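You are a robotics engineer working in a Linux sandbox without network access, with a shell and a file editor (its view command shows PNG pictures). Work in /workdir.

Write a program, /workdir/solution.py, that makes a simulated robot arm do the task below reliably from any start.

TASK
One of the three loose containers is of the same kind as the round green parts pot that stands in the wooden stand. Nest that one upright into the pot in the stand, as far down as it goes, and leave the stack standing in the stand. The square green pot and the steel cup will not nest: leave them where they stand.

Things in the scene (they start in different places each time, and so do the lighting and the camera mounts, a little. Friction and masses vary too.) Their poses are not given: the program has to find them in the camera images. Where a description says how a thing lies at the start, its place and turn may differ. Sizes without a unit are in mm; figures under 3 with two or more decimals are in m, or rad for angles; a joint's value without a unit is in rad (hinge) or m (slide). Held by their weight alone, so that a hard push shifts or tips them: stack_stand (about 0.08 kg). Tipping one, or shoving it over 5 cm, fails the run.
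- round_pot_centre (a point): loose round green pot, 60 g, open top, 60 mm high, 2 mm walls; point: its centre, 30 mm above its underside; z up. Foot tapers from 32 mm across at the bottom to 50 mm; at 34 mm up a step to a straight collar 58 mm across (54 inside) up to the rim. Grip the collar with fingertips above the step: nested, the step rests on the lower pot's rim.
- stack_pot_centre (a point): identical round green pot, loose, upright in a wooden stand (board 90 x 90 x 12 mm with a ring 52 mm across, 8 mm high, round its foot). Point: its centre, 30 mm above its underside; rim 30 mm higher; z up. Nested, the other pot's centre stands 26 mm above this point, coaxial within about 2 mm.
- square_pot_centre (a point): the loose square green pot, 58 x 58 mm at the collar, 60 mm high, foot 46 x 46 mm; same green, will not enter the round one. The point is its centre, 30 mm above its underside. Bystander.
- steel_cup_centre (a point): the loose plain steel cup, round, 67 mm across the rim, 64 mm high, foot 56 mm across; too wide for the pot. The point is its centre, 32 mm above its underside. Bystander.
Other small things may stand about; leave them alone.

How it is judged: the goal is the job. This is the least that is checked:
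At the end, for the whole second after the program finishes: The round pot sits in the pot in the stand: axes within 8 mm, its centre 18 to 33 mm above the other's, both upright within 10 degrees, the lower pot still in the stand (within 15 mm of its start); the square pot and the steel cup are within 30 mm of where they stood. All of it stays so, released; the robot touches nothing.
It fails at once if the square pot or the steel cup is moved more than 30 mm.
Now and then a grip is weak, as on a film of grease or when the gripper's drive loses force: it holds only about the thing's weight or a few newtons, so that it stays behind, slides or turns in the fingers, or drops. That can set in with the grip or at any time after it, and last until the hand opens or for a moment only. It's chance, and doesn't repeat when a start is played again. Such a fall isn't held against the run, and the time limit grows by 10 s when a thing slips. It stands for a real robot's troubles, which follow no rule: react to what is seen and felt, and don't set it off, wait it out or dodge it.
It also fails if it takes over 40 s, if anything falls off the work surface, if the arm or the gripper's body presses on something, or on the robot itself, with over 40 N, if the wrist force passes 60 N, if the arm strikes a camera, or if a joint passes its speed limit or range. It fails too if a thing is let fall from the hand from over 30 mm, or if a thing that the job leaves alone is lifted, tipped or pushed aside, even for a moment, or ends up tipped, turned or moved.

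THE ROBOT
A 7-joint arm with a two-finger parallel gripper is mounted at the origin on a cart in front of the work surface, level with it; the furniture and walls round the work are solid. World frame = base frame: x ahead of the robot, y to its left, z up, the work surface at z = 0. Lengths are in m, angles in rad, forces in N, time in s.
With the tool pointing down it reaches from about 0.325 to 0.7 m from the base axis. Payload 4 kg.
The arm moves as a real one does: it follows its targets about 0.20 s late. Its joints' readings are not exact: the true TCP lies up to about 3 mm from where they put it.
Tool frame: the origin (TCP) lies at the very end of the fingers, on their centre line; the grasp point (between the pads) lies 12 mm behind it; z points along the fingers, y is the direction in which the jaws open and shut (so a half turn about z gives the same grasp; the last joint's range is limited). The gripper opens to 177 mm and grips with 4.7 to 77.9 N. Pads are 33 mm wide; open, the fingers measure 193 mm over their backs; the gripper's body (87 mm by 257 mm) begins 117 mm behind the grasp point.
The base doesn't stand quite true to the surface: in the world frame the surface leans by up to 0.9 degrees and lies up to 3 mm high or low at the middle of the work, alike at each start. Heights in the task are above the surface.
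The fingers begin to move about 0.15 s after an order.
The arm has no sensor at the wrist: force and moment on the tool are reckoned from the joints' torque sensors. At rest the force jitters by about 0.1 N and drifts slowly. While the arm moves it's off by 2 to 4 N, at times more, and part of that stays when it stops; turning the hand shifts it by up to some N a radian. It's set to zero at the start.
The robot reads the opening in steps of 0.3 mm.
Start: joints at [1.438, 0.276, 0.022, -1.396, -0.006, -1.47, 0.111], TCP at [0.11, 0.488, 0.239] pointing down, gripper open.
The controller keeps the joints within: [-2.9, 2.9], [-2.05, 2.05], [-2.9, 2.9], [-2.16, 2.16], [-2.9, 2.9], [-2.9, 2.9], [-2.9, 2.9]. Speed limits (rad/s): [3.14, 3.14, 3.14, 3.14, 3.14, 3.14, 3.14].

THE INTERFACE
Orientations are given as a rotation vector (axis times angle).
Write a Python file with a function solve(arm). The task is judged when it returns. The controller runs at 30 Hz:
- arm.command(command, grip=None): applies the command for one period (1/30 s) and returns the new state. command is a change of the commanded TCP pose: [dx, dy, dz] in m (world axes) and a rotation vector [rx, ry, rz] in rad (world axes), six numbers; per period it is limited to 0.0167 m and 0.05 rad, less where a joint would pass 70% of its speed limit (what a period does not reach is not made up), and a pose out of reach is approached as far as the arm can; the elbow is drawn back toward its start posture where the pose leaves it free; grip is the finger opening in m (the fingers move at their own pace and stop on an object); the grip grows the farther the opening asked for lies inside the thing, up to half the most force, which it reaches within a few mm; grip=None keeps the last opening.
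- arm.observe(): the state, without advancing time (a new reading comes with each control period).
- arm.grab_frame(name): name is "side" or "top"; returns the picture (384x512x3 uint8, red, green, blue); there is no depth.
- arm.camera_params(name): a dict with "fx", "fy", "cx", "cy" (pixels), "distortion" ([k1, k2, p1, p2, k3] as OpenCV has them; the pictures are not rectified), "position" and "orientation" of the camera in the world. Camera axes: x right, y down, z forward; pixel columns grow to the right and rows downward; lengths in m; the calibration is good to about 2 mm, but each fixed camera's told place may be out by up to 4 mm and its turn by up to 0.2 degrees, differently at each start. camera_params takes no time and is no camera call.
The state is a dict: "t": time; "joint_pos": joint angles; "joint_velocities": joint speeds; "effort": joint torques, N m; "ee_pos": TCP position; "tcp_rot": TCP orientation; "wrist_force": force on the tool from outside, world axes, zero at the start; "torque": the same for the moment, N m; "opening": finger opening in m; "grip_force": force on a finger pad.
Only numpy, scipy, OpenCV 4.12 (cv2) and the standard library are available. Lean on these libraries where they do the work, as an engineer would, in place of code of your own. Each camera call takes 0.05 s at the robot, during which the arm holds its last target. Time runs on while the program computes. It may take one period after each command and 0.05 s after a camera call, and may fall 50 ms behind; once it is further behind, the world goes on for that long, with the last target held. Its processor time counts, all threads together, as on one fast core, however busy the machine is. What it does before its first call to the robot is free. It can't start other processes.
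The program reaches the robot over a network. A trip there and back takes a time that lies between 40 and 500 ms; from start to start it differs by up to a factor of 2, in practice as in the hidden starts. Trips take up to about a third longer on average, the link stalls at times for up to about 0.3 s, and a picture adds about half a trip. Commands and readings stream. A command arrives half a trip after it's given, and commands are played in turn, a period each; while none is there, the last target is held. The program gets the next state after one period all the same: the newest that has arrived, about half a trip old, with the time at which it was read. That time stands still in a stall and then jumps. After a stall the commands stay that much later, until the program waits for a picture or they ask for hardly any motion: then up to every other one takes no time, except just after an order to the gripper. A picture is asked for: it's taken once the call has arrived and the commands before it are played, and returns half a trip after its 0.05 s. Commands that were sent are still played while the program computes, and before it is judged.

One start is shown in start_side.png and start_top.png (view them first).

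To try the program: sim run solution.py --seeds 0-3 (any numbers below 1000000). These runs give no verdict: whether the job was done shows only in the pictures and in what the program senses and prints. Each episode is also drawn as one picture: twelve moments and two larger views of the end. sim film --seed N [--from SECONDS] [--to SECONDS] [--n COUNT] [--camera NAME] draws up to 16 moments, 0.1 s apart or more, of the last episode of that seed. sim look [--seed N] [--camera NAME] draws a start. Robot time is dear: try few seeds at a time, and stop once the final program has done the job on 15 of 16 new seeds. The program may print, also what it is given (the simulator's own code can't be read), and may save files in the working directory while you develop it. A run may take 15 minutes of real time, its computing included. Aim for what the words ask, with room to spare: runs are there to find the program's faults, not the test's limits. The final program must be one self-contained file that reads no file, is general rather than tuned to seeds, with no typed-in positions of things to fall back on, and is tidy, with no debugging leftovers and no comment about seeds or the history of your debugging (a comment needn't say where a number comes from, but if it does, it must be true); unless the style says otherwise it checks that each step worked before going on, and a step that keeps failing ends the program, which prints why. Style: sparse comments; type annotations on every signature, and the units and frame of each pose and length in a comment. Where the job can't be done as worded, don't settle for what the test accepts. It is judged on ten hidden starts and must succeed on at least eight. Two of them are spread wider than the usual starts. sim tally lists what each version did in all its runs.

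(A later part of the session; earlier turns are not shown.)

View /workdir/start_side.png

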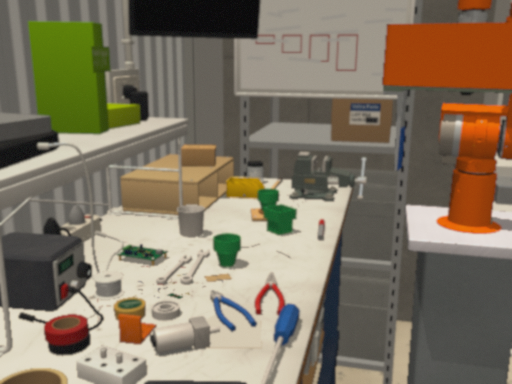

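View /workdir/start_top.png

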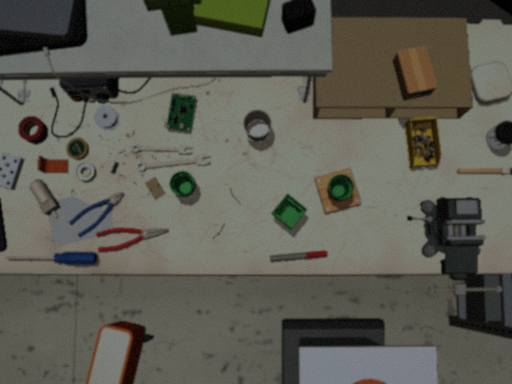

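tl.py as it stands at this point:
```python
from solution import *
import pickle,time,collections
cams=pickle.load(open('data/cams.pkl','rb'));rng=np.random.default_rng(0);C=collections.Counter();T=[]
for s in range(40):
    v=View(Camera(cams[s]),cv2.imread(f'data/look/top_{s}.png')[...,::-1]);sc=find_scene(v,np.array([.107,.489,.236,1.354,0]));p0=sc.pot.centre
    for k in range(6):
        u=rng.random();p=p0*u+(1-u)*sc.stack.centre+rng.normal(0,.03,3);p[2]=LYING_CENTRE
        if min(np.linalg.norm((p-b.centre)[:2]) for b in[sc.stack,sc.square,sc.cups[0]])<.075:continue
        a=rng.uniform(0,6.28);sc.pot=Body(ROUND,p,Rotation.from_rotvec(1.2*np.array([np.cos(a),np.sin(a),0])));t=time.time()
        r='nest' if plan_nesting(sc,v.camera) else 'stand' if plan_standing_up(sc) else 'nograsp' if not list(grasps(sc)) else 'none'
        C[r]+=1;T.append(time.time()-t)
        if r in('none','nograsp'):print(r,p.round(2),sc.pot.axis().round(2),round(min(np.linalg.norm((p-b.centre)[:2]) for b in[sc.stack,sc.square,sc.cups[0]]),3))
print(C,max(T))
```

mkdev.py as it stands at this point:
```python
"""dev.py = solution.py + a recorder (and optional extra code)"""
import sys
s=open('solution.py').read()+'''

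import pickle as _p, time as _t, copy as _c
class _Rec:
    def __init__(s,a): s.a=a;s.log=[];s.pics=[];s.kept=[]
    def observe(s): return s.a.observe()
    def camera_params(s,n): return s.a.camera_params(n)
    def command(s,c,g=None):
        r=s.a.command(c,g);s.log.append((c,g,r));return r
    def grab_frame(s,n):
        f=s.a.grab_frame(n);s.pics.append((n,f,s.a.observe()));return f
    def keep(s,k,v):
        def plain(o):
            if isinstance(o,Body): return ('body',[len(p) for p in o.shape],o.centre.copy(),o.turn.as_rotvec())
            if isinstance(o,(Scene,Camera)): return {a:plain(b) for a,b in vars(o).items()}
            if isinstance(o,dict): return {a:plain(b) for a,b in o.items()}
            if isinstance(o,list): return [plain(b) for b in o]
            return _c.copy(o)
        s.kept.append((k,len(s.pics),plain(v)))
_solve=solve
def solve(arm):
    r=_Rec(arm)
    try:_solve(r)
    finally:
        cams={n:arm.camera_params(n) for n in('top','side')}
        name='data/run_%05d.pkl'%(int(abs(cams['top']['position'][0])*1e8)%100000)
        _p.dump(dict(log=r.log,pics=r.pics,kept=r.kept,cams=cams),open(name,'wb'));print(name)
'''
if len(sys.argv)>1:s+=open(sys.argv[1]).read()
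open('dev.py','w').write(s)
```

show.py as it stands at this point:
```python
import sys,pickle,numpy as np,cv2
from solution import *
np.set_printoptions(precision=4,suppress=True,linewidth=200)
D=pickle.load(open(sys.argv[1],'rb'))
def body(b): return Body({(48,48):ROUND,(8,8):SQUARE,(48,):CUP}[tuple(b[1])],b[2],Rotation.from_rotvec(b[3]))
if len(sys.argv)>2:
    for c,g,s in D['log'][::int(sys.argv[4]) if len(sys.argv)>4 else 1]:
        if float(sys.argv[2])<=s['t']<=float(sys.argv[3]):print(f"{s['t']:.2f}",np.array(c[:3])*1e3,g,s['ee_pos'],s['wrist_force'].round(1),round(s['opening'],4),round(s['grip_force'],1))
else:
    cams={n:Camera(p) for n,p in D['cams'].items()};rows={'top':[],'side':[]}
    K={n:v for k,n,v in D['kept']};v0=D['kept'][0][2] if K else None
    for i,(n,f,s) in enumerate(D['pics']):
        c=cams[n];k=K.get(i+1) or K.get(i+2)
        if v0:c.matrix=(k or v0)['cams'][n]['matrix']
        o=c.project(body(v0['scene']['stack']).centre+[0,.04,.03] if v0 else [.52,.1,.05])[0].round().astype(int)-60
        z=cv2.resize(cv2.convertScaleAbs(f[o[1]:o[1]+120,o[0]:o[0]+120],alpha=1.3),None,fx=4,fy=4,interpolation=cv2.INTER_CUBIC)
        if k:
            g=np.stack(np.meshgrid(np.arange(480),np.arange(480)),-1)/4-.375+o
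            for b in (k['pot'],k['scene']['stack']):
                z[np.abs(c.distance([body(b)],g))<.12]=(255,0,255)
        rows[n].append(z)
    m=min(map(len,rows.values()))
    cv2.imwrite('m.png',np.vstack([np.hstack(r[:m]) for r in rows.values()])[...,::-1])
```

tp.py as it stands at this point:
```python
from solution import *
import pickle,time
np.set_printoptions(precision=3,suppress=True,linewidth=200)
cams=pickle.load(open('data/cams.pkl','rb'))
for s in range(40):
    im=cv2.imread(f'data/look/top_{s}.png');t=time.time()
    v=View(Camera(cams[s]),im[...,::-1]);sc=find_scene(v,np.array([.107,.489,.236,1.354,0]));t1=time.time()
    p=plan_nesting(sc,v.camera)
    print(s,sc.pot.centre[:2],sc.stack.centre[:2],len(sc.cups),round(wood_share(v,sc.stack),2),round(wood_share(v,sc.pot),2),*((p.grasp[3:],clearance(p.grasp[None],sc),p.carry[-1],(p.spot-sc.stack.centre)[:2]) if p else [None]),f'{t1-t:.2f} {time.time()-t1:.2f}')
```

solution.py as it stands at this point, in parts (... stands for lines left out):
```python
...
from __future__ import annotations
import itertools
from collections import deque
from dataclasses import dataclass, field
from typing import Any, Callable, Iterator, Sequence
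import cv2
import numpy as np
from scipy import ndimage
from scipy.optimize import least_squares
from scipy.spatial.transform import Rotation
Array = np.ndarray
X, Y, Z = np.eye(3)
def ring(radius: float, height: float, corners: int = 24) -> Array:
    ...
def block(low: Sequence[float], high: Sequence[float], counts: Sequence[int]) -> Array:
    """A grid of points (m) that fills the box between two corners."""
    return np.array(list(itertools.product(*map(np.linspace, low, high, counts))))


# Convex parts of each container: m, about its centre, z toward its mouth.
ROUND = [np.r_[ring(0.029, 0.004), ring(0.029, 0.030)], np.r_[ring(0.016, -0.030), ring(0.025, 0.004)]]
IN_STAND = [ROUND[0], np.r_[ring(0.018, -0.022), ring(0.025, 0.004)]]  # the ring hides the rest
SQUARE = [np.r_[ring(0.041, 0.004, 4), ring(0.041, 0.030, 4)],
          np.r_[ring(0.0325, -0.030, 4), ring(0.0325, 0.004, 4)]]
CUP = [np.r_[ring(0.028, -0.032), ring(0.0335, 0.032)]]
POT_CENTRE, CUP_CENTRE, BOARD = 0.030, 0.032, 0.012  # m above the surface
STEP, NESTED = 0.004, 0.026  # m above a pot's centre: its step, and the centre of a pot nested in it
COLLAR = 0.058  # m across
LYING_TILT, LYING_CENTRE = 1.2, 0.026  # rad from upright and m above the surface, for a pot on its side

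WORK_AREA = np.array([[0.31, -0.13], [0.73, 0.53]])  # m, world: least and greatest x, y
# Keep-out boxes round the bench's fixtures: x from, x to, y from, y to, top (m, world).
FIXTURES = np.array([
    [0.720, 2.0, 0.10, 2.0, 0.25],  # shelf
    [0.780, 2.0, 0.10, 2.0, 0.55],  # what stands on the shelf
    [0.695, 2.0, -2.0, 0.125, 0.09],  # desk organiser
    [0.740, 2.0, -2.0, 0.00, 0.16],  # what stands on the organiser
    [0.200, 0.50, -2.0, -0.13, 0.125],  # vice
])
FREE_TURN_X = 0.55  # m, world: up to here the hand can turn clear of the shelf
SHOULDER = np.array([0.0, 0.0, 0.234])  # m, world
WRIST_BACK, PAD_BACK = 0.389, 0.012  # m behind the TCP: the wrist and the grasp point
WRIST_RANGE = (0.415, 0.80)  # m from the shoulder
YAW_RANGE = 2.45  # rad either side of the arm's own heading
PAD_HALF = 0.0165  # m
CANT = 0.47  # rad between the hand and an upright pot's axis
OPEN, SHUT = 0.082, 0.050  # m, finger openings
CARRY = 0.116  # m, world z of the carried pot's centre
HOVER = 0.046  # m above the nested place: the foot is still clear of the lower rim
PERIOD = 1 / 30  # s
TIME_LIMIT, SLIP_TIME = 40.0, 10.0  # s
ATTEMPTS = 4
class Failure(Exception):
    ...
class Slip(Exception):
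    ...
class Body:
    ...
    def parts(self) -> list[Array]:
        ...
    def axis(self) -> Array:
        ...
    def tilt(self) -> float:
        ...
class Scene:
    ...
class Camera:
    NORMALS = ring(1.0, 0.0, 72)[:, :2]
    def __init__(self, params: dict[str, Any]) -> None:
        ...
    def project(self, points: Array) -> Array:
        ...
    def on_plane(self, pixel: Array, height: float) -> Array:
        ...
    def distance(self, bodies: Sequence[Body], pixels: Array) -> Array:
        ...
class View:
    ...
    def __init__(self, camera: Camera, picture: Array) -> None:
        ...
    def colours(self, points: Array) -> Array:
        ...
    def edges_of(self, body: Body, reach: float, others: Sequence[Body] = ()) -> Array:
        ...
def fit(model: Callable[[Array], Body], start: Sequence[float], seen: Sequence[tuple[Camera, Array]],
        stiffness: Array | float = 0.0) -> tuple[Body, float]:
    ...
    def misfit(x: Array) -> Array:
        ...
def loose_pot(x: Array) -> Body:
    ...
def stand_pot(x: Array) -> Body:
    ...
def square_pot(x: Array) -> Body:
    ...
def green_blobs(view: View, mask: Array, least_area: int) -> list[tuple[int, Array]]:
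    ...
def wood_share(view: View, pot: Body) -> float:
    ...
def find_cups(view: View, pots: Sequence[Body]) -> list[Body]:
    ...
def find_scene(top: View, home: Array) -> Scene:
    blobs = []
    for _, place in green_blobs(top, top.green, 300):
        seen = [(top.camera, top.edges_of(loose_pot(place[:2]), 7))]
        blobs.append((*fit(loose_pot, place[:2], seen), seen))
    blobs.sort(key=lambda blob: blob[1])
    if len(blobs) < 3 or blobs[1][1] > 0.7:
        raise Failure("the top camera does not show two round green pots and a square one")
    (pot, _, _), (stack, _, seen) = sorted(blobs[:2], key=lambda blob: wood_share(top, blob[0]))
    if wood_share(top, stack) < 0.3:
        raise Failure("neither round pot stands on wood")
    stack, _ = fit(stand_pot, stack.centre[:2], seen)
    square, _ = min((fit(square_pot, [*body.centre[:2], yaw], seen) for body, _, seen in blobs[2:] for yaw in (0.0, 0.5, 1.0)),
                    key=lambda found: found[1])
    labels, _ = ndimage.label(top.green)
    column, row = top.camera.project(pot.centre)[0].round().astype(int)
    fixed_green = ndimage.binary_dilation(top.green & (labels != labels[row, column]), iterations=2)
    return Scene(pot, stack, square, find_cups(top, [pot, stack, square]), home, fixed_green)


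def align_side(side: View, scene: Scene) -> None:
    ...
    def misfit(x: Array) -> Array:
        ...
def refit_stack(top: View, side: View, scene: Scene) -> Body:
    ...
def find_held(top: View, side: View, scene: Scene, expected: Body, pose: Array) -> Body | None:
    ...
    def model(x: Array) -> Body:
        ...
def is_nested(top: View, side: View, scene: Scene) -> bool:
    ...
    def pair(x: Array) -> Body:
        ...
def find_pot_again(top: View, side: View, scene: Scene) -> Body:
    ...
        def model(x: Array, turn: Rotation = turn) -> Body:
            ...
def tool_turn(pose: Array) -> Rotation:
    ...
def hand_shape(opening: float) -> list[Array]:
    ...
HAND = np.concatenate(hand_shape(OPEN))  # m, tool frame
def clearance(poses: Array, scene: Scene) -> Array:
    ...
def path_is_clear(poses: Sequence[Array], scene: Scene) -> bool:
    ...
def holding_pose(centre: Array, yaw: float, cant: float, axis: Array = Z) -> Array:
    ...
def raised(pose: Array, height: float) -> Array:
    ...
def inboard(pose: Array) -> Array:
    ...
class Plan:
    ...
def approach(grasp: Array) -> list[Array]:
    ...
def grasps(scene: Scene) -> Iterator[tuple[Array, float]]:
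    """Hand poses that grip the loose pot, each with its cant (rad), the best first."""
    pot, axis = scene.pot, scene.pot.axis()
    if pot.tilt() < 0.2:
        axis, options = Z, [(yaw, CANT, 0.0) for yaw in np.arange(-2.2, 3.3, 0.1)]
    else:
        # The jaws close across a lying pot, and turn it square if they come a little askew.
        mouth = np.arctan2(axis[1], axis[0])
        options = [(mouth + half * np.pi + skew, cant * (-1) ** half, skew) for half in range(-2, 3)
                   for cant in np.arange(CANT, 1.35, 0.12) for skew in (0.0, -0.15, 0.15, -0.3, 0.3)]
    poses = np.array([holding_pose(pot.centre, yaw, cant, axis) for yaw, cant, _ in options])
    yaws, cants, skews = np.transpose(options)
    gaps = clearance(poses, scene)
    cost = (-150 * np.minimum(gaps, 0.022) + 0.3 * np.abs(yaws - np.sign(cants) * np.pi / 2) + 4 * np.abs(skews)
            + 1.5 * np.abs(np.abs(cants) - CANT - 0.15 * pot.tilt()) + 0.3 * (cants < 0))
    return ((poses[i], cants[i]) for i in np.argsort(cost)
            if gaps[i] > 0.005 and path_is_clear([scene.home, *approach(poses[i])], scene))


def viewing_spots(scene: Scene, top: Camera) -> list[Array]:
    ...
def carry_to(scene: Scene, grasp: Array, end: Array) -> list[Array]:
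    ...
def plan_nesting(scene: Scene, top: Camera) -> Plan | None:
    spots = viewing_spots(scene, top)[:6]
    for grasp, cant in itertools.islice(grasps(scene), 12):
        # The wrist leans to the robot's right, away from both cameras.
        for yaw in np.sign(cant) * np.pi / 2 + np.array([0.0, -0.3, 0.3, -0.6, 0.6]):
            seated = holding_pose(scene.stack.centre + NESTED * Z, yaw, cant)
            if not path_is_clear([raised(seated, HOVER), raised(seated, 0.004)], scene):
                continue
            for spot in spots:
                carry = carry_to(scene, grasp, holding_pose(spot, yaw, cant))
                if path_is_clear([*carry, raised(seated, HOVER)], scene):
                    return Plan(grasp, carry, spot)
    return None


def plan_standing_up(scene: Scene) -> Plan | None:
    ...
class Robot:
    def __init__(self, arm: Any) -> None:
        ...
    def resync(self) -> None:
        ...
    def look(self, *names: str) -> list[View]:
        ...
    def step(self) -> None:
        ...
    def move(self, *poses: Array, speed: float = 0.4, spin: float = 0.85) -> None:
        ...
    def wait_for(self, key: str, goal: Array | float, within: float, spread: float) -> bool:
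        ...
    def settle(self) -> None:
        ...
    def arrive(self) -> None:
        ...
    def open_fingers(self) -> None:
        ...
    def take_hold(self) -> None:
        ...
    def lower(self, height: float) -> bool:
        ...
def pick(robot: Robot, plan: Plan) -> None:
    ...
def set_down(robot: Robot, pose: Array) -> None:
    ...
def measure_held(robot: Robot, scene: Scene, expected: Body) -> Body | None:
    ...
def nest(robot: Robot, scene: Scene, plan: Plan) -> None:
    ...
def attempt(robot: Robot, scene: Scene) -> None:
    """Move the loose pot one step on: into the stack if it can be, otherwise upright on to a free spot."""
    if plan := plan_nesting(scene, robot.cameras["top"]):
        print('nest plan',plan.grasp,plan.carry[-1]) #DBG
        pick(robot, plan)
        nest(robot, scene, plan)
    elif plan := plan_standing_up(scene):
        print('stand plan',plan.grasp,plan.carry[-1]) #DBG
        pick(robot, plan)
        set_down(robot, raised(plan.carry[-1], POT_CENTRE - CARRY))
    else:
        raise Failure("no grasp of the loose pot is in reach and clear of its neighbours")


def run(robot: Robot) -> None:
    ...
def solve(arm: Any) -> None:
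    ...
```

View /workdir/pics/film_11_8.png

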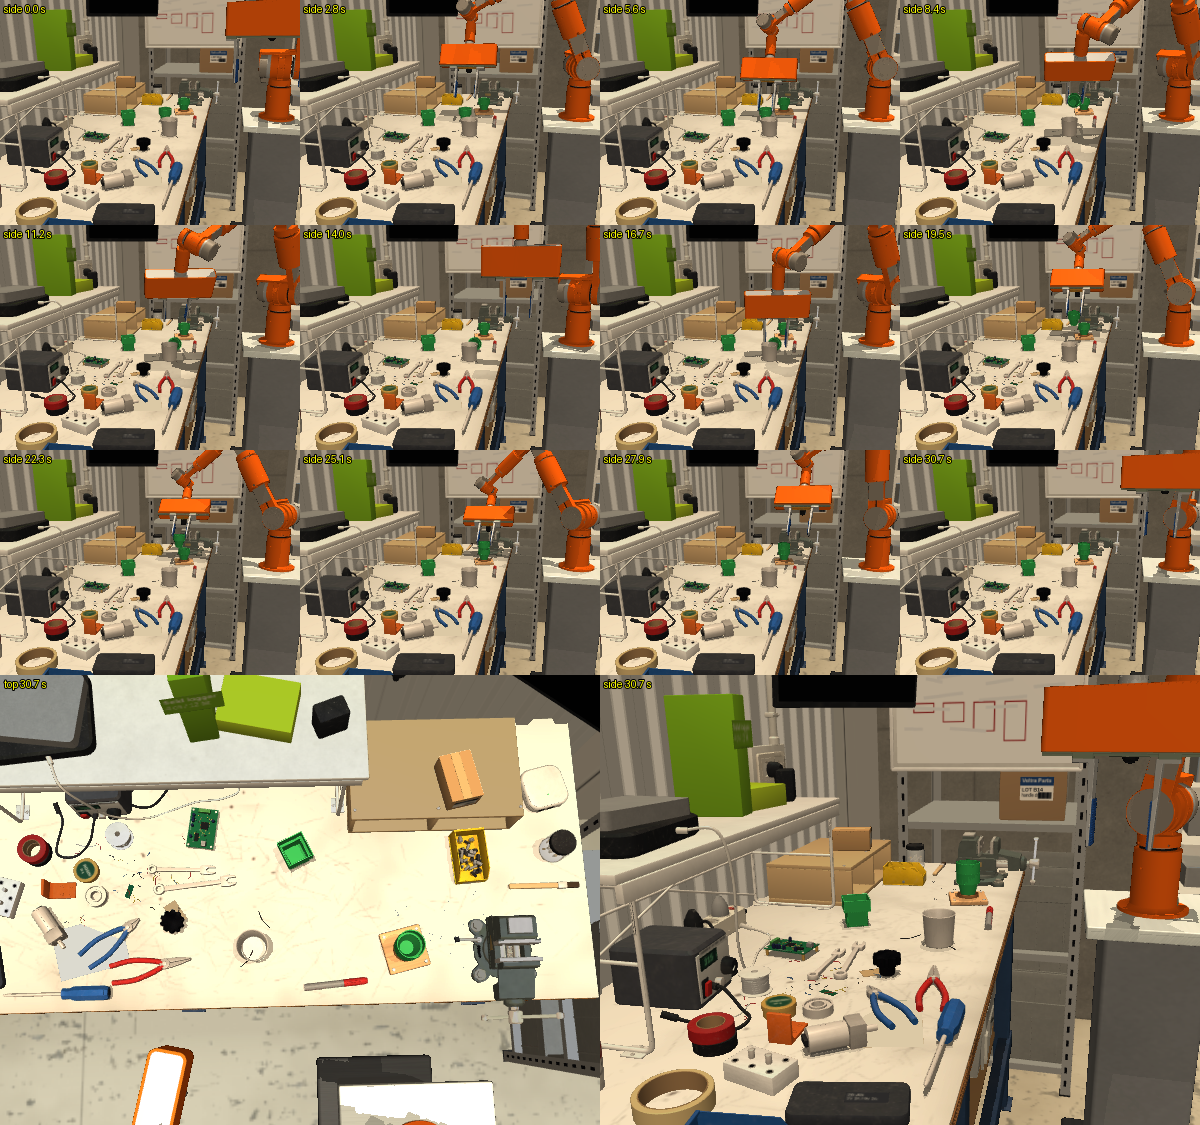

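```bash
cd /workdir; python - <<'E'
s=open('solution.py').read()
def rep(a,b):
    global s
    assert s.count(a)==1,a
    s=s.replace(a,b)
def between(a,b,new):
    global s
    i=s.index(a);j=s.index(b,i) if b else len(s);s=s[:i]+new+s[j:]
rep('''    blobs = []
    for _, place in green_blobs(top, top.green, 300):
''','''    depth = ndimage.distance_transform_edt(top.green)  # px; its peaks part green things that touch
    peaks = ndimage.binary_dilation((depth == ndimage.maximum_filter(depth, 17)) & (depth > 8), iterations=3)
    blobs = []
    for _, place in green_blobs(top, peaks, 1):
''')
between("    labels, _ = ndimage.label(top.green)","    return Scene(",'''    rows, columns = np.nonzero(top.green)
    fixed_green = np.zeros_like(top.green)
    fixed_green[rows, columns] = top.camera.distance([pot], np.c_[columns, rows]) > 3
    fixed_green = ndimage.binary_dilation(fixed_green, iterations=2)
''')
rep("[(yaw, CANT, 0.0) for yaw in np.arange(-2.2, 3.3, 0.1)]","[(yaw, cant, 0.0) for yaw in np.arange(-2.2, 3.3, 0.1) for cant in (CANT, CANT + 0.15)]")
rep("-0.13, 0.125],  # vice","-0.13, 0.13],  # vice")
open('solution.py','w').write(s)
E
python tp.py | awk '{print $1,$2,$3,$4,$5,$6,$7,$8,$9,$10,$11,$12,$(NF-1)}' | head -40
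cat > tw.py <<'E'
from solution import *
import pickle,time,collections
np.set_printoptions(precision=2,suppress=True)
cams=pickle.load(open('data/cams.pkl','rb'));rng=np.random.default_rng(0);C=collections.Counter();G=[]
while sum(C.values())<1500:
    P=rng.uniform([.36,.04],[.70,.50],(3,2));S=rng.uniform([.38,-.1],[.65,.18]);A=np.r_[P,[S]]
    d=np.linalg.norm(A[:,None]-A,axis=-1)+np.eye(4)
    if d.min()<.08 or d[3].min()<.095 or np.hypot(*P[0])>.72 or (P[0,0]>.66 and P[0,1]<.16):continue
    sc=Scene(loose_pot(P[0]),stand_pot(S),square_pot(np.r_[P[1],0]),[Body(CUP,np.r_[P[2],.032])],np.array([.107,.489,.236,1.354,0]),None)
    cam=Camera(cams[0]);p=plan_nesting(sc,cam)
    r='nest' if p else 'stand' if plan_standing_up(sc) else 'none';C[r]+=1
    if p:G.append(clearance(p.grasp[None],sc)[0])
    else:print(r,P[0],S,d[0].min().round(3),len(list(grasps(sc))),len(viewing_spots(sc,cam)))
print(C,np.percentile(G,[0,1,5,50])*1e3)
E
python tw.py
```

```text
0 [0.514 0.164] [0.524 0.006] 1 0.79 0.0 [1.6 0.47] [0.038] [0.502 0.16
1 [0.421 0.258] [ 0.566 -0.022] 2 0.83 0.0 [1.9 0.47] [0.024] 0.14
2 [0.682 0.195] [0.599 0.027] 2 0.79 0.0 [0. 0.47] [0.018] [0.614 0.16
3 [0.545 0.22 ] [0.535 0.064] 1 0.79 0.0 [1.6 0.47] [0.038] 0.15
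4 [0.62 0.288] [0.6 0.04] 1 0.79 0.0 [0.7 0.47] [0.028] [0.616 0.15
5 [0.63 0.187] [ 0.517 -0.017] 1 0.79 0.0 [0.6 0.47] [0.029] 0.15
6 [0.664 0.199] [0.594 0.067] 2 0.83 0.0 [0.3 0.47] [0.023] [0.609 0.15
7 [0.483 0.303] [0.56 0.032] 1 0.79 0.0 [1.7 0.47] [0.023] [0.539 0.14
8 [0.494 0.162] [0.431 0.009] 1 0.83 0.0 [1.6 0.47] [0.038] [0.475 0.14
9 [0.461 0.432] [0.557 0.015] 2 0.83 0.0 [1.6 0.47] [0.038] [0.536 0.15
10 [0.467 0.305] [0.582 0.001] 1 0.79 0.0 [2. 0.47] [0.027] [0.561 0.15
11 [0.497 0.288] [0.492 0.105] 1 1.0 0.0 [2.3 0.47] [0.024] [0.507 0.15
12 [0.52 0.368] [0.602 0.014] 1 0.79 0.0 [1.1 0.47] [0.024] [0.58 0.15
13 [0.515 0.445] [0.519 0.044] 1 0.83 0.08 [1.6 0.47] [0.038] [0.534 0.15
14 [0.526 0.076] [ 0.599 -0.015] 1 0.71 0.0 [1.6 0.47] [0.026] 0.17
15 [0.669 0.199] [0.508 0.069] 2 0.88 0.0 [0.1 0.47] [0.025] [0.575 0.15
16 [0.399 0.307] [0.531 0.044] 1 0.88 0.0 [1.6 0.47] [0.038] [0.47 0.15
17 [0.581 0.276] [0.548 0.1 ] 2 0.83 0.0 [-0.4 0.47] [0.024] 0.15
18 [0.588 0.267] [0.543 0.046] 1 0.79 0.0 [1.1 0.47] [0.023] [0.559 0.15
19 [0.541 0.193] [0.533 0.05 ] 1 0.83 0.0 [1.6 0.47] [0.034] 0.15
20 [0.613 0.221] [0.561 0.049] 1 0.79 0.0 [0.8 0.47] [0.025] [0.577 0.14
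21 [0.474 0.192] [0.576 0.025] 2 0.79 0.0 [1.6 0.47] [0.038] [0.514 0.15
22 [0.472 0.255] [ 0.597 -0.001] 1 0.79 0.0 [1.6 0.47] [0.038] 0.14
23 [0.57 0.217] [0.508 0.049] 1 0.83 0.0 [1.5 0.47] [0.023] [0.523 0.14
24 [0.548 0.225] [ 0.477 -0.041] 2 0.83 0.0 [0.5 0.47] [0.026] 0.16
25 [0.493 0.205] [0.428 0.023] 1 0.83 0.0 [1.6 0.47] [0.038] [0.472 0.15
26 [0.554 0.294] [0.572 0.029] 1 0.79 0.0 [-0.1 0.47] [0.025] [0.588 0.15
27 [0.645 0.184] [0.531 0.088] 1 0.88 0.0 [0.6 0.47] [0.022] [0.597 0.15
28 [0.521 0.305] [0.536 0.144] 2 0.92 0.0 [1.6 0.47] [0.038] [0.52 0.15
29 [0.528 0.285] [ 0.516 -0.059] 1 0.79 0.0 [-0.7 0.47] [0.026] 0.15
30 [0.578 0.226] [ 0.484 -0.006] 2 0.88 0.0 [1.3 0.47] [0.022] 0.14
31 [0.474 0.123] [0.532 0.003] 2 0.83 0.0 [1.6 0.47] [0.038] [0.471 0.15
32 [0.442 0.171] [0.554 0.098] 1 0.83 0.0 [1.6 0.47] [0.027] [0.462 0.15
33 [0.579 0.155] [0.486 0.019] 2 0.88 0.0 [1.2 0.47] [0.026] [0.531 0.16
34 [0.445 0.245] [0.568 0.051] 1 0.79 0.0 [1.6 0.47] [0.038] [0.507 0.14
35 [0.538 0.303] [ 0.603 -0.005] 1 0.79 0.0 [1.6 0.47] [0.027] 0.15
36 [0.511 0.125] [0.444 0.014] 2 0.83 0.0 [1.6 0.47] [0.038] [0.488 0.14
37 [0.51 0.058] [ 0.501 -0.043] 2 0.79 0.0 [1.6 0.47] [0.032] 0.15
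38 [0.518 0.152] [0.61 0.014] 2 0.79 0.0 [1.6 0.47] [0.038] [0.549 0.16
39 [0.486 0.258] [0.48 0.105] 1 1.0 0.0 [1.6 0.47] [0.031] [0.495 0.16
stand [0.54 0.08] [0.64 0.07] 0.107 67 16
stand [0.51 0.29] [0.65 0.02] 0.193 76 10
stand [0.59 0.17] [ 0.65 -0.07] 0.187 53 16
stand [0.49 0.18] [ 0.64 -0.07] 0.126 63 16
none [0.7  0.16] [ 0.54 -0.  ] 0.118 0 26
stand [0.38 0.42] [0.65 0.03] 0.111 78 14
stand [0.6  0.09] [ 0.45 -0.1 ] 0.107 49 28
stand [0.45 0.27] [ 0.47 -0.1 ] 0.11 65 29
stand [0.44 0.05] [0.65 0.08] 0.108 40 8
none [0.69 0.18] [0.49 0.07] 0.178 0 31
stand [0.62 0.14] [ 0.39 -0.1 ] 0.127 41 17
stand [0.49 0.08] [0.64 0.01] 0.131 54 16
stand [0.39 0.13] [ 0.65 -0.05] 0.148 36 14
stand [0.62 0.25] [0.65 0.02] 0.147 36 14
stand [0.5 0.4] [0.65 0.13] 0.089 55 15
stand [0.58 0.38] [ 0.46 -0.1 ] 0.32 59 28
none [0.67 0.19] [ 0.43 -0.06] 0.092 0 23
stand [0.39 0.26] [ 0.65 -0.07] 0.154 49 14
stand [0.51 0.37] [ 0.44 -0.1 ] 0.121 83 24
stand [0.4  0.08] [ 0.65 -0.06] 0.284 33 14
stand [0.64 0.19] [ 0.46 -0.1 ] 0.086 22 28
stand [0.47 0.42] [ 0.65 -0.06] 0.238 90 16
stand [0.6  0.34] [ 0.43 -0.1 ] 0.123 48 22
none [0.44 0.05] [0.64 0.15] 0.082 0 11
stand [0.54 0.41] [ 0.45 -0.09] 0.177 66 28
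stand [0.55 0.24] [ 0.39 -0.1 ] 0.2 68 17
stand [0.64 0.09] [ 0.43 -0.1 ] 0.288 15 22
stand [0.48 0.5 ] [ 0.39 -0.1 ] 0.433 76 17
none [0.39 0.08] [0.6  0.08] 0.082 0 21
stand [0.41 0.34] [ 0.43 -0.1 ] 0.087 37 22
none [0.69 0.17] [0.61 0.01] 0.162 0 13
stand [0.43 0.37] [0.64 0.02] 0.269 78 16
none [0.69 0.16] [ 0.55 -0.04] 0.111 0 25
none [0.69 0.17] [ 0.48 -0.06] 0.168 0 31
none [0.69 0.18] [0.51 0.17] 0.124 0 23
stand [0.58 0.09] [ 0.43 -0.1 ] 0.1 64 22
stand [0.54 0.22] [ 0.4 -0.1] 0.203 66 20
stand [0.47 0.3 ] [ 0.64 -0.06] 0.121 77 16
none [0.68 0.16] [0.47 0.02] 0.252 0 29
stand [0.52 0.18] [0.65 0.04] 0.115 69 16
stand [0.43 0.06] [0.65 0.04] 0.219 38 14
stand [0.59 0.13] [ 0.46 -0.09] 0.095 46 29
stand [0.57 0.41] [ 0.46 -0.1 ] 0.28 58 28
stand [0.44 0.31] [ 0.65 -0.06] 0.189 68 14
stand [0.37 0.39] [0.65 0.13] 0.13 68 12
none [0.69 0.17] [0.5  0.11] 0.145 0 28
stand [0.67 0.17] [ 0.46 -0.1 ] 0.26 19 28
stand [0.39 0.46] [0.65 0.16] 0.389 84 14
stand [0.39 0.35] [ 0.4 -0.1] 0.142 64 21
stand [0.46 0.46] [0.65 0.13] 0.283 86 9
Counter({'nest': 1450, 'stand': 39, 'none': 11}) [ 5.34 12.5  21.71 32.4 ]
```

```bash
cd /workdir; python - <<'E'
s=open('solution.py').read()
def rep(a,b):
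    global s
    assert s.count(a)==1,a
    s=s.replace(a,b)
rep("viewing_spots(scene, top)[:6]","viewing_spots(scene, top)")
rep("for cant in (CANT, CANT + 0.15)]","for cant in CANT + 0.15 * np.arange(3)]")
rep("elif plan := plan_standing_up(scene):","elif scene.pot.tilt() >= UPRIGHT and (plan := plan_standing_up(scene)):")
rep("if pot.tilt() < 0.2:","if pot.tilt() < UPRIGHT:")
rep("LYING_TILT, LYING_CENTRE =","UPRIGHT = 0.2  # rad: a pot tilted less than this is gripped as a standing one\nLYING_TILT, LYING_CENTRE =")
rep("[0.695, 2.0, -2.0, 0.125, 0.09]","[0.695, 2.0, -2.0, 0.12, 0.09]")
open('solution.py','w').write(s)
E
python tw.py; python tl.py | tail -1; python mkdev.py; sim run dev.py --seeds 100-105 | grep -v arrive
```

```text
stand [0.54 0.08] [0.64 0.07] 0.107 88 16
stand [0.51 0.29] [0.65 0.02] 0.193 101 10
stand [0.59 0.17] [ 0.65 -0.07] 0.187 68 16
stand [0.49 0.18] [ 0.64 -0.07] 0.126 87 16
none [0.7  0.16] [ 0.54 -0.  ] 0.118 0 26
stand [0.38 0.42] [0.65 0.03] 0.111 107 14
stand [0.6  0.09] [ 0.45 -0.1 ] 0.107 61 28
stand [0.45 0.27] [ 0.47 -0.1 ] 0.11 90 29
stand [0.44 0.05] [0.65 0.08] 0.108 51 8
stand [0.62 0.14] [ 0.39 -0.1 ] 0.127 51 17
stand [0.49 0.08] [0.64 0.01] 0.131 72 16
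stand [0.39 0.13] [ 0.65 -0.05] 0.148 47 14
stand [0.62 0.25] [0.65 0.02] 0.147 47 14
stand [0.5 0.4] [0.65 0.13] 0.089 76 15
stand [0.58 0.38] [ 0.46 -0.1 ] 0.32 87 28
none [0.67 0.19] [ 0.43 -0.06] 0.092 0 23
stand [0.39 0.26] [ 0.65 -0.07] 0.154 69 14
stand [0.51 0.37] [ 0.44 -0.1 ] 0.121 109 24
stand [0.4  0.08] [ 0.65 -0.06] 0.284 43 14
stand [0.64 0.19] [ 0.46 -0.1 ] 0.086 25 28
stand [0.47 0.42] [ 0.65 -0.06] 0.238 120 16
stand [0.6  0.34] [ 0.43 -0.1 ] 0.123 72 22
none [0.44 0.05] [0.64 0.15] 0.082 0 11
stand [0.54 0.41] [ 0.45 -0.09] 0.177 96 28
stand [0.55 0.24] [ 0.39 -0.1 ] 0.2 93 17
stand [0.64 0.09] [ 0.43 -0.1 ] 0.288 15 22
stand [0.48 0.5 ] [ 0.39 -0.1 ] 0.433 110 17
none [0.39 0.08] [0.6  0.08] 0.082 0 21
stand [0.41 0.34] [ 0.43 -0.1 ] 0.087 51 22
none [0.69 0.17] [0.61 0.01] 0.162 0 13
stand [0.43 0.37] [0.64 0.02] 0.269 106 16
none [0.69 0.16] [ 0.55 -0.04] 0.111 0 25
none [0.69 0.17] [ 0.48 -0.06] 0.168 0 31
stand [0.58 0.09] [ 0.43 -0.1 ] 0.1 77 22
stand [0.54 0.22] [ 0.4 -0.1] 0.203 90 20
stand [0.47 0.3 ] [ 0.64 -0.06] 0.121 103 16
none [0.68 0.16] [0.47 0.02] 0.252 0 29
stand [0.52 0.18] [0.65 0.04] 0.115 92 16
stand [0.43 0.06] [0.65 0.04] 0.219 49 14
stand [0.59 0.13] [ 0.46 -0.09] 0.095 61 29
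stand [0.57 0.41] [ 0.46 -0.1 ] 0.28 85 28
stand [0.44 0.31] [ 0.65 -0.06] 0.189 94 14
stand [0.37 0.39] [0.65 0.13] 0.13 94 12
none [0.69 0.17] [0.5  0.11] 0.145 0 28
stand [0.67 0.17] [ 0.46 -0.1 ] 0.26 27 28
stand [0.39 0.46] [0.65 0.16] 0.389 116 14
stand [0.39 0.35] [ 0.4 -0.1] 0.142 90 21
stand [0.46 0.46] [0.65 0.13] 0.283 118 9
Counter({'nest': 1452, 'stand': 39, 'none': 9}) [ 5.34 11.75 21.5  32.36]
Counter({'nest': 110, 'nograsp': 23, 'stand': 17, 'none': 1}) 0.06758785247802734
seed 100: ran (16.6 s, 0.28 s of it while the program computed)
  peaks (forces smoothed over 0.04 s; joint_speed as a share of its limit): {'wrist_N': 5.92, 'joint_speed': 0.66}
  printed:
    stack [-0.0008  0.0009  0.0046] 0.22 [69, 44]
    [0.4333854  0.31679706 0.03      ] [0.47514651 0.01352244 0.04658683] [0.62488218 0.3135686  0.03      ] [array([0.458, 0.154, 0.032]), array([0.484, 0.162, 0.032])] [247.97361354 202.84406659]
    nest plan [0.43322671 0.32222938 0.04547262 1.6        0.47      ] [0.49075373 0.0974199  0.13147262 1.57079633 0.47      ]
    hold 4.425 0.056637 38.946222625099836
    held [-0.0038  0.0004  0.0021] 0.041 0.21 [247.97361354 202.84406659] 0.7144803351210183 [36, 38]
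    lowered 11.8667 False [-0.0002  0.0003 -0.0012]
    nested? [-0.0001  0.0009  0.    ] 0.0264 0.28 [73, 65] 32
    15.2 s: the pot is nested
    data/run_78908.pkl
seed 101: ran (18.52 s, 0.31 s of it while the program computed)
  peaks (forces smoothed over 0.04 s; joint_speed as a share of its limit): {'wrist_N': 11.7, 'joint_speed': 0.59}
  printed:
    stack [-0.0003  0.0005  0.0024] 0.23 [65, 61]
    [0.53852266 0.24994764 0.03      ] [ 0.56250944 -0.01008633  0.04439613] [0.45956482 0.31221113 0.03      ] [array([0.662, 0.276, 0.032])] [251.15625171 199.67727627]
    nest plan [0.5372879  0.25524015 0.04547262 1.8        0.47      ] [0.54104951 0.10323469 0.13147262 1.57079633 0.47      ]
    hold 5.2667 0.05742 38.94900815681467
    held [-0.0012  0.0004  0.0025] 0.06 0.26 [251.15625171 199.67727627] 0.8312184829095564 [32, 30]
    lowered 13.25 True [-0.0001 -0.0029  0.0008]
    nested? [ 0.0001 -0.0011  0.    ] 0.0276 0.27 [73, 83] 29
    17.1 s: the pot is nested
    data/run_51295.pkl
seed 102: ran (17.19 s, 0.31 s of it while the program computed)
  peaks (forces smoothed over 0.04 s; joint_speed as a share of its limit): {'wrist_N': 7.69, 'joint_speed': 0.54}
  printed:
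    stack [0.0002 0.0004 0.0021] 0.28 [69, 66]
    [0.53666239 0.23046656 0.03      ] [0.52864945 0.0601855  0.0440896 ] [0.45283681 0.36748278 0.03      ] [array([0.61 , 0.278, 0.032]), array([0.644, 0.294, 0.032])] [252.90718493 199.0918802 ]
    nest plan [0.53959874 0.23503965 0.04547262 1.         0.47      ] [0.54425668 0.14408296 0.13147262 1.57079633 0.47      ]
    hold 5.05 0.057942 38.94767600664636
    held [ 0.0055 -0.0046  0.0021] 0.05 0.26 [252.90718493 199.0918802 ] 0.5977477465280996 [22, 49]
    lowered 12.4917 True [ 0.0004 -0.0033 -0.0003]
    nested? [-0.0001  0.0004  0.    ] 0.025 0.27 [74, 85] 30
    15.8 s: the pot is nested
    data/run_62832.pkl
seed 103: ran (18.22 s, 0.33 s of it while the program computed)
  peaks (forces smoothed over 0.04 s; joint_speed as a share of its limit): {'wrist_N': 9.36, 'joint_speed': 0.54}
  printed:
    stack [0.0001 0.0003 0.0015] 0.3 [69, 50]
    [0.5356357  0.23847662 0.03      ] [0.50724007 0.02656167 0.04350913] [0.47246615 0.32343329 0.03      ] [array([0.45 , 0.174, 0.032])] [251.566964  200.4354706]
    nest plan [0.53547701 0.24390894 0.04547262 1.6        0.47      ] [0.5228473  0.11045913 0.13147262 1.57079633 0.47      ]
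    hold 5.9 0.058203 38.94982491226983
    held [-0.0014 -0.0003  0.002 ] 0.024 0.3 [251.566964  200.4354706] 0.7176445396152442 [31, 41]
    lowered 13.325 True [0.0005 0.0006 0.0008]
    nested? [0.0005 0.0014 0.    ] 0.0257 0.39 [73, 72] 33
    16.8 s: the pot is nested
    data/run_75240.pkl
seed 104: ran (17.49 s, 0.26 s of it while the program computed)
  peaks (forces smoothed over 0.04 s; joint_speed as a share of its limit): {'wrist_N': 5.14, 'joint_speed': 0.51}
  printed:
    stack [-0.0011  0.0005  0.0037] 0.2 [71, 52]
    [0.6092069 0.3098949 0.03     ] [0.5259425  0.06752919 0.0457334 ] [0.4307056  0.33255001 0.03      ] [array([0.464, 0.224, 0.032])] [249.30990043 200.79221302]
    nest plan [0.61299324 0.31379347 0.04547262 0.8        0.47      ] [0.54154973 0.15142665 0.13147262 1.57079633 0.47      ]
    hold 4.9583 0.057942 38.954359992494574
    held [-0.005   0.003   0.0014] 0.048 0.34 [249.30990043 200.79221302] 0.8404076420725068 [33, 42]
    lowered 12.575 False [ 0.0003  0.0006 -0.001 ]
    nested? [0.0001 0.0019 0.    ] 0.0258 0.31 [75, 72] 30
    16.1 s: the pot is nested
    data/run_96514.pkl
seed 105: ran (17.66 s, 0.26 s of it while the program computed)
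  peaks (forces smoothed over 0.04 s; joint_speed as a share of its limit): {'wrist_N': 8.61, 'joint_speed': 0.63}
  printed:
    stack [0.0001 0.0002 0.0009] 0.26 [69, 57]
    [0.450848   0.27516631 0.03      ] [0.52847207 0.01770561 0.04289663] [0.45224451 0.16002724 0.03      ] [array([0.644, 0.274, 0.032])] [252.31098952 199.49319373]
    nest plan [0.45068931 0.28059863 0.04547262 1.6        0.47      ] [0.50701213 0.13102663 0.13147262 1.57079633 0.47      ]
    hold 4.8083 0.057942 38.947279901803995
    held [ 0.0015 -0.0002 -0.0004] 0.015 0.34 [252.31098952 199.49319373] 0.8199994723898205 [29, 29]
    lowered 12.475 False [-0.0001  0.0003 -0.0002]
    nested? [-0.0004  0.0013  0.    ] 0.0262 0.28 [72, 78] 32
    16.3 s: the pot is nested
    data/run_02470.pkl
seed 100 drawn, picture: /workdir/pics/film_17_100.png
seed 101 drawn, picture: /workdir/pics/film_17_101.png
seed 102 drawn, picture: /workdir/pics/film_17_102.png
seed 103 drawn, picture: /workdir/pics/film_17_103.png
seed 104 drawn, picture: /workdir/pics/film_17_104.png
seed 105 drawn, picture: /workdir/pics/film_17_105.png
6 run
```

```bash
cd /workdir; python show.py data/run_51295.pkl 9.3 14.2 3;echo; python show.py data/run_62832.pkl 8.6 13.4 3
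```

```text
9.38 [0. 0. 0.] 0.05 [0.5599 0.0217 0.1318] [-1.2  3.7  1.5] 0.0574 38.9
9.47 [0. 0. 0.] 0.05 [0.5616 0.0068 0.1308] [-0.9  1.   1.2] 0.0574 38.9
9.58 [0. 0. 0.] 0.05 [ 0.5622 -0.0064  0.1301] [-2.7 -1.   1. ] 0.0574 38.9
9.66 [0. 0. 0.] 0.05 [ 0.5629 -0.0058  0.1304] [-1.6  0.7  0.9] 0.0574 38.9
9.78 [0. 0. 0.] 0.05 [ 0.5636 -0.0036  0.1309] [-3.3  0.6  1.8] 0.0574 38.9
9.88 [0. 0. 0.] 0.05 [ 0.5639 -0.0018  0.131 ] [-2.4  0.8  1.7] 0.0574 38.9
9.98 [0. 0. 0.] 0.05 [ 0.5638 -0.0021  0.1309] [-2.1 -0.1  2.1] 0.0574 38.9
10.07 [ 0.      0.     -0.7333] 0.05 [ 0.5638 -0.0033  0.1308] [-1.3 -0.3  1.7] 0.0574 38.9
10.18 [ 0.      0.     -0.7333] 0.05 [ 0.5638 -0.0055  0.1307] [-1.5  1.   1.7] 0.0574 38.9
10.27 [ 0.      0.     -0.7333] 0.05 [ 0.5637 -0.0073  0.1306] [0.4 1.8 0.9] 0.0574 38.9
10.38 [ 0.      0.     -0.7333] 0.05 [ 0.5639 -0.0078  0.1304] [-0.5  1.6  1.5] 0.0574 38.9
10.47 [ 0.      0.     -0.7333] 0.05 [ 0.5638 -0.0068  0.1296] [-0.7  0.6  1.5] 0.0574 38.9
10.57 [ 0.      0.     -0.7333] 0.05 [ 0.5639 -0.0061  0.1285] [-0.9  1.6  0.8] 0.0574 38.9
10.68 [ 0.      0.     -0.7333] 0.05 [ 0.5637 -0.007   0.127 ] [-1.5  1.5 -1.8] 0.0574 38.9
10.78 [ 0.      0.     -0.7333] 0.05 [ 0.5636 -0.0083  0.1253] [ 0.1  0.6 -0.2] 0.0574 38.9
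10.88 [ 0.      0.     -0.7333] 0.05 [ 0.5637 -0.0084  0.124 ] [-0.7  0.9  0.4] 0.0574 38.9
10.97 [ 0.      0.     -0.7333] 0.05 [ 0.5637 -0.0084  0.1219] [-0.3  0.9 -0. ] 0.0574 38.9
11.08 [ 0.      0.     -0.7333] 0.05 [ 0.5636 -0.0083  0.119 ] [-0.2  1.2  0.7] 0.0574 38.9
11.18 [ 0.      0.     -0.7333] 0.05 [ 0.5635 -0.0083  0.1164] [-2.2  1.   0.5] 0.0574 38.9
11.28 [ 0.      0.     -0.7333] 0.05 [ 0.5635 -0.0083  0.1141] [-2.   1.  -0.1] 0.0574 38.9
11.38 [ 0.      0.     -0.7333] 0.05 [ 0.5634 -0.0083  0.1115] [-2.1  1.5  0.6] 0.0574 38.9
11.47 [ 0.      0.     -0.3667] 0.05 [ 0.5634 -0.0083  0.1094] [-1.6  0.8  1.3] 0.0574 38.9
11.57 [ 0.      0.     -0.3667] 0.05 [ 0.5634 -0.0083  0.1072] [-2.3 -0.   0.7] 0.0574 38.9
11.68 [ 0.      0.     -0.3667] 0.05 [ 0.5634 -0.0082  0.105 ] [-2.4  0.6  0.9] 0.0574 38.9
11.78 [ 0.      0.     -0.3667] 0.05 [ 0.5634 -0.0083  0.1028] [-3.2  0.3  1.3] 0.0574 38.9
11.88 [ 0.      0.     -0.3667] 0.05 [ 0.5634 -0.0083  0.1004] [-1.7  0.7  1.6] 0.0574 38.9
11.97 [ 0.      0.     -0.3667] 0.05 [ 0.5634 -0.0083  0.0989] [-1.9  1.3  2. ] 0.0574 38.9
12.08 [ 0.      0.     -0.3667] 0.05 [ 0.5634 -0.0085  0.0973] [-2.7  1.8  1.4] 0.0574 38.9
12.18 [ 0.      0.     -0.3667] 0.05 [ 0.5633 -0.0089  0.0961] [-1.8  0.6  0.1] 0.0574 38.9
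12.28 [ 0.      0.     -0.3667] 0.05 [ 0.5632 -0.0096  0.0948] [0.3 1.1 1.2] 0.0574 38.9
12.38 [ 0.      0.     -0.3667] 0.05 [ 0.5631 -0.0104  0.0937] [0.2 1.2 1.6] 0.0574 38.9
12.48 [ 0.      0.     -0.3667] 0.05 [ 0.5632 -0.0097  0.0926] [-0.7  1.5  0.6] 0.0574 38.9
12.58 [ 0.      0.     -0.3667] 0.05 [ 0.5633 -0.0091  0.0916] [-0.7  1.5 -0.2] 0.0574 38.9
12.68 [ 0.      0.     -0.3667] 0.05 [ 0.5634 -0.0087  0.0905] [-1.1  1.1  1.2] 0.0574 38.9
12.78 [ 0.      0.     -0.3667] 0.05 [ 0.5634 -0.0086  0.0895] [-0.7  2.2  2.1] 0.0574 38.9
12.88 [ 0.      0.     -0.3333] 0.05 [ 0.5634 -0.0084  0.0883] [-1.2  2.3  2.3] 0.0574 38.9
12.98 [0. 0. 0.] 0.05 [ 0.5634 -0.0084  0.0872] [-2.4  1.6  0.3] 0.0574 38.9
13.06 [0. 0. 0.] 0.05 [ 0.5634 -0.0083  0.0864] [-2.1  2.5  0.3] 0.0574 38.9
13.18 [0. 0. 0.] 0.05 [ 0.5635 -0.0082  0.0856] [-1.6  1.5  4.4] 0.0574 39.0
13.28 [0.     0.     3.7567] 0.082 [ 0.5635 -0.0081  0.0855] [-1.3  1.1  8.7] 0.0574 39.0
13.38 [0. 0. 0.] 0.082 [ 0.5635 -0.008   0.0855] [-1.   0.6 10.3] 0.0574 39.0
13.47 [0. 0. 0.] 0.082 [ 0.5635 -0.008   0.0855] [-1.2  0.1 11.2] 0.0574 39.0
13.58 [0. 0. 0.] 0.082 [ 0.5635 -0.008   0.0854] [-1.4  0.1 12.1] 0.0574 39.0
13.68 [0. 0. 0.] 0.082 [ 0.5635 -0.0079  0.0854] [-1.4  0.1 12.3] 0.0574 39.0
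13.78 [0. 0. 0.] 0.082 [ 0.5644 -0.0088  0.0839] [ 3.6 -0.  -5.4] 0.0619 0.0
13.88 [0. 0. 0.] 0.082 [ 0.5637 -0.0084  0.0841] [-2.9  0.8 -1.6] 0.0775 0.0
13.98 [0.     0.     0.3141] 0.082 [ 0.5631 -0.0081  0.0842] [-0.7  0.9 -1.3] 0.0814 0.0
14.07 [0.     0.     2.4769] 0.082 [ 0.5629 -0.0081  0.0844] [-0.6  1.5 -0.4] 0.082 0.0
14.18 [0.     0.     5.1351] 0.082 [ 0.5626 -0.0079  0.0844] [-0.5  1.8 -0.7] 0.082 0.0

8.68 [0. 0. 0.] 0.05 [0.5267 0.072  0.1305] [-1.  -0.6 -0.7] 0.0579 38.9
8.78 [0. 0. 0.] 0.05 [0.5249 0.069  0.1308] [0.2 1.2 0.1] 0.0579 38.9
8.88 [0. 0. 0.] 0.05 [0.5243 0.0684 0.131 ] [-1.   1.7  0.6] 0.0579 38.9
8.99 [0. 0. 0.] 0.05 [0.5239 0.0704 0.1313] [-0.5  1.  -0.2] 0.0579 38.9
9.07 [0. 0. 0.] 0.05 [0.5238 0.0725 0.1315] [ 0.3  0.2 -0.8] 0.0579 38.9
9.19 [0. 0. 0.] 0.05 [0.5234 0.0744 0.1315] [ 1.5  0.4 -1.2] 0.0579 38.9
9.29 [ 0.6437 -2.9371 -0.7642] 0.05 [0.5233 0.0731 0.1314] [ 1.8 -0.2 -0.5] 0.0579 38.9
9.39 [ 0.      0.     -0.7333] 0.05 [0.5234 0.0708 0.1314] [ 0.5  0.3 -1.9] 0.0579 38.9
9.48 [ 0.      0.     -0.7333] 0.05 [0.5234 0.0685 0.1312] [ 0.2 -0.3 -1.8] 0.0579 38.9
9.59 [ 0.      0.     -0.7333] 0.05 [0.5235 0.0675 0.1305] [-0.1  0.6 -1.6] 0.0579 38.9
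9.69 [ 0.      0.     -0.7333] 0.05 [0.5241 0.0674 0.1295] [-0.3  1.  -0.4] 0.0579 38.9
9.79 [ 0.      0.     -0.7333] 0.05 [0.5243 0.0674 0.1276] [0.3 0.8 0.8] 0.0579 38.9
9.89 [ 0.      0.     -0.7333] 0.05 [0.5243 0.0674 0.1248] [-0.4  1.2  0.5] 0.0579 38.9
9.98 [ 0.      0.     -0.7333] 0.05 [0.5243 0.0673 0.1223] [-0.2  2.1 -0.3] 0.0579 38.9
10.09 [ 0.      0.     -0.7333] 0.05 [0.5242 0.0673 0.1195] [ 0.2  2.2 -1.7] 0.0579 38.9
10.19 [ 0.      0.     -0.7333] 0.05 [0.5242 0.0673 0.1171] [-0.   1.4 -1.2] 0.0579 38.9
10.28 [ 0.      0.     -0.7333] 0.05 [0.5242 0.0672 0.115 ] [-0.4  0.6  0. ] 0.0579 38.9
10.39 [ 0.      0.     -0.7333] 0.05 [0.5242 0.0672 0.1125] [-0.1  0.2 -0. ] 0.0579 38.9
10.49 [ 0.      0.     -0.7333] 0.05 [0.5242 0.0672 0.1103] [ 0.5  0.5 -0.2] 0.0579 38.9
10.58 [ 0.      0.     -0.7333] 0.05 [0.5242 0.0671 0.1083] [0.4 0.2 0.5] 0.0579 38.9
10.69 [ 0.      0.     -0.7333] 0.05 [0.5242 0.0671 0.1059] [-0.3  0.8  0.3] 0.0579 38.9
10.79 [ 0.      0.     -0.3667] 0.05 [0.5242 0.067  0.1038] [ 0.5  0.4 -1.5] 0.0579 38.9
10.88 [ 0.      0.     -0.3667] 0.05 [0.5242 0.067  0.1018] [ 0.9  1.1 -0.3] 0.0579 38.9
10.98 [ 0.      0.     -0.3667] 0.05 [0.5241 0.0669 0.0998] [ 0.6  1.1 -0. ] 0.0579 38.9
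11.09 [ 0.      0.     -0.3667] 0.05 [0.5242 0.0669 0.0982] [0.8 1.6 0.7] 0.0579 38.9
11.18 [ 0.      0.     -0.3667] 0.05 [0.5242 0.0669 0.0973] [1.1 0.9 1.3] 0.0579 38.9
11.29 [ 0.      0.     -0.3667] 0.05 [0.5242 0.0669 0.0959] [1.2 0.7 0.9] 0.0579 38.9
11.39 [ 0.      0.     -0.3667] 0.05 [0.5242 0.067  0.0948] [0.5 0.1 0.5] 0.0579 38.9
11.48 [ 0.      0.     -0.3667] 0.05 [0.5242 0.0672 0.0939] [0.8 0.  0.2] 0.0579 38.9
11.59 [ 0.      0.     -0.3667] 0.05 [0.5242 0.0672 0.0927] [ 0.2  1.1 -0.9] 0.0579 38.9
11.69 [ 0.      0.     -0.3667] 0.05 [0.5242 0.0672 0.0916] [0.8 1.3 0.1] 0.0579 38.9
11.73 [ 0.      0.     -0.3667] 0.05 [0.5243 0.0672 0.0911] [0.6 0.9 0.7] 0.0579 38.9
11.73 [ 0.      0.     -0.3667] 0.05 [0.5243 0.0672 0.0911] [0.6 0.9 0.7] 0.0579 38.9
11.98 [ 0.      0.     -0.3667] 0.05 [0.5242 0.0672 0.0886] [ 0.2  0.3 -1. ] 0.0579 38.9
12.07 [ 0.      0.     -0.3667] 0.05 [0.5243 0.0672 0.0882] [-0.5 -0.1 -0.5] 0.0579 38.9
12.19 [0. 0. 0.] 0.05 [0.5243 0.0673 0.0874] [-0.  -0.7 -0.6] 0.0579 38.9
12.28 [0. 0. 0.] 0.05 [0.5243 0.0672 0.0866] [ 0.4 -0.1 -0.6] 0.0579 38.9
12.39 [0. 0. 0.] 0.05 [0.5243 0.0673 0.0854] [-0.9 -0.6 -0.7] 0.0579 38.9
12.49 [0. 0. 0.] 0.05 [0.5243 0.0675 0.0852] [-1.   0.3  5.2] 0.0579 39.0
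12.59 [0. 0. 0.] 0.082 [0.5243 0.0676 0.0851] [-1.   0.3  7.3] 0.0579 39.0
12.68 [0. 0. 0.] 0.082 [0.5243 0.0676 0.0852] [-0.8  0.2  7.8] 0.0579 39.0
12.78 [0. 0. 0.] 0.082 [0.5245 0.0675 0.0849] [-2.6  0.7  1.4] 0.0595 0.0
12.89 [0. 0. 0.] 0.082 [0.5252 0.0678 0.0846] [0.4 1.6 0.5] 0.076 0.0
12.97 [0.    0.    0.316] 0.082 [0.5248 0.0679 0.0847] [0.1 0.3 0.5] 0.0809 0.0
13.08 [0.     0.     2.4926] 0.082 [0.5241 0.0677 0.0846] [0.4 1.  0. ] 0.082 0.0
13.18 [0.     0.     5.1676] 0.082 [0.5238 0.0676 0.0846] [-0.3  0.7  0.1] 0.082 0.0
13.27 [0.     0.     5.6661] 0.082 [0.5229 0.0676 0.0849] [-0.6  1.1  0.5] 0.082 0.0
13.39 [0.     0.     3.4896] 0.082 [0.5222 0.0676 0.0919] [ 1.   0.4 -1.7] 0.082 0.0
```

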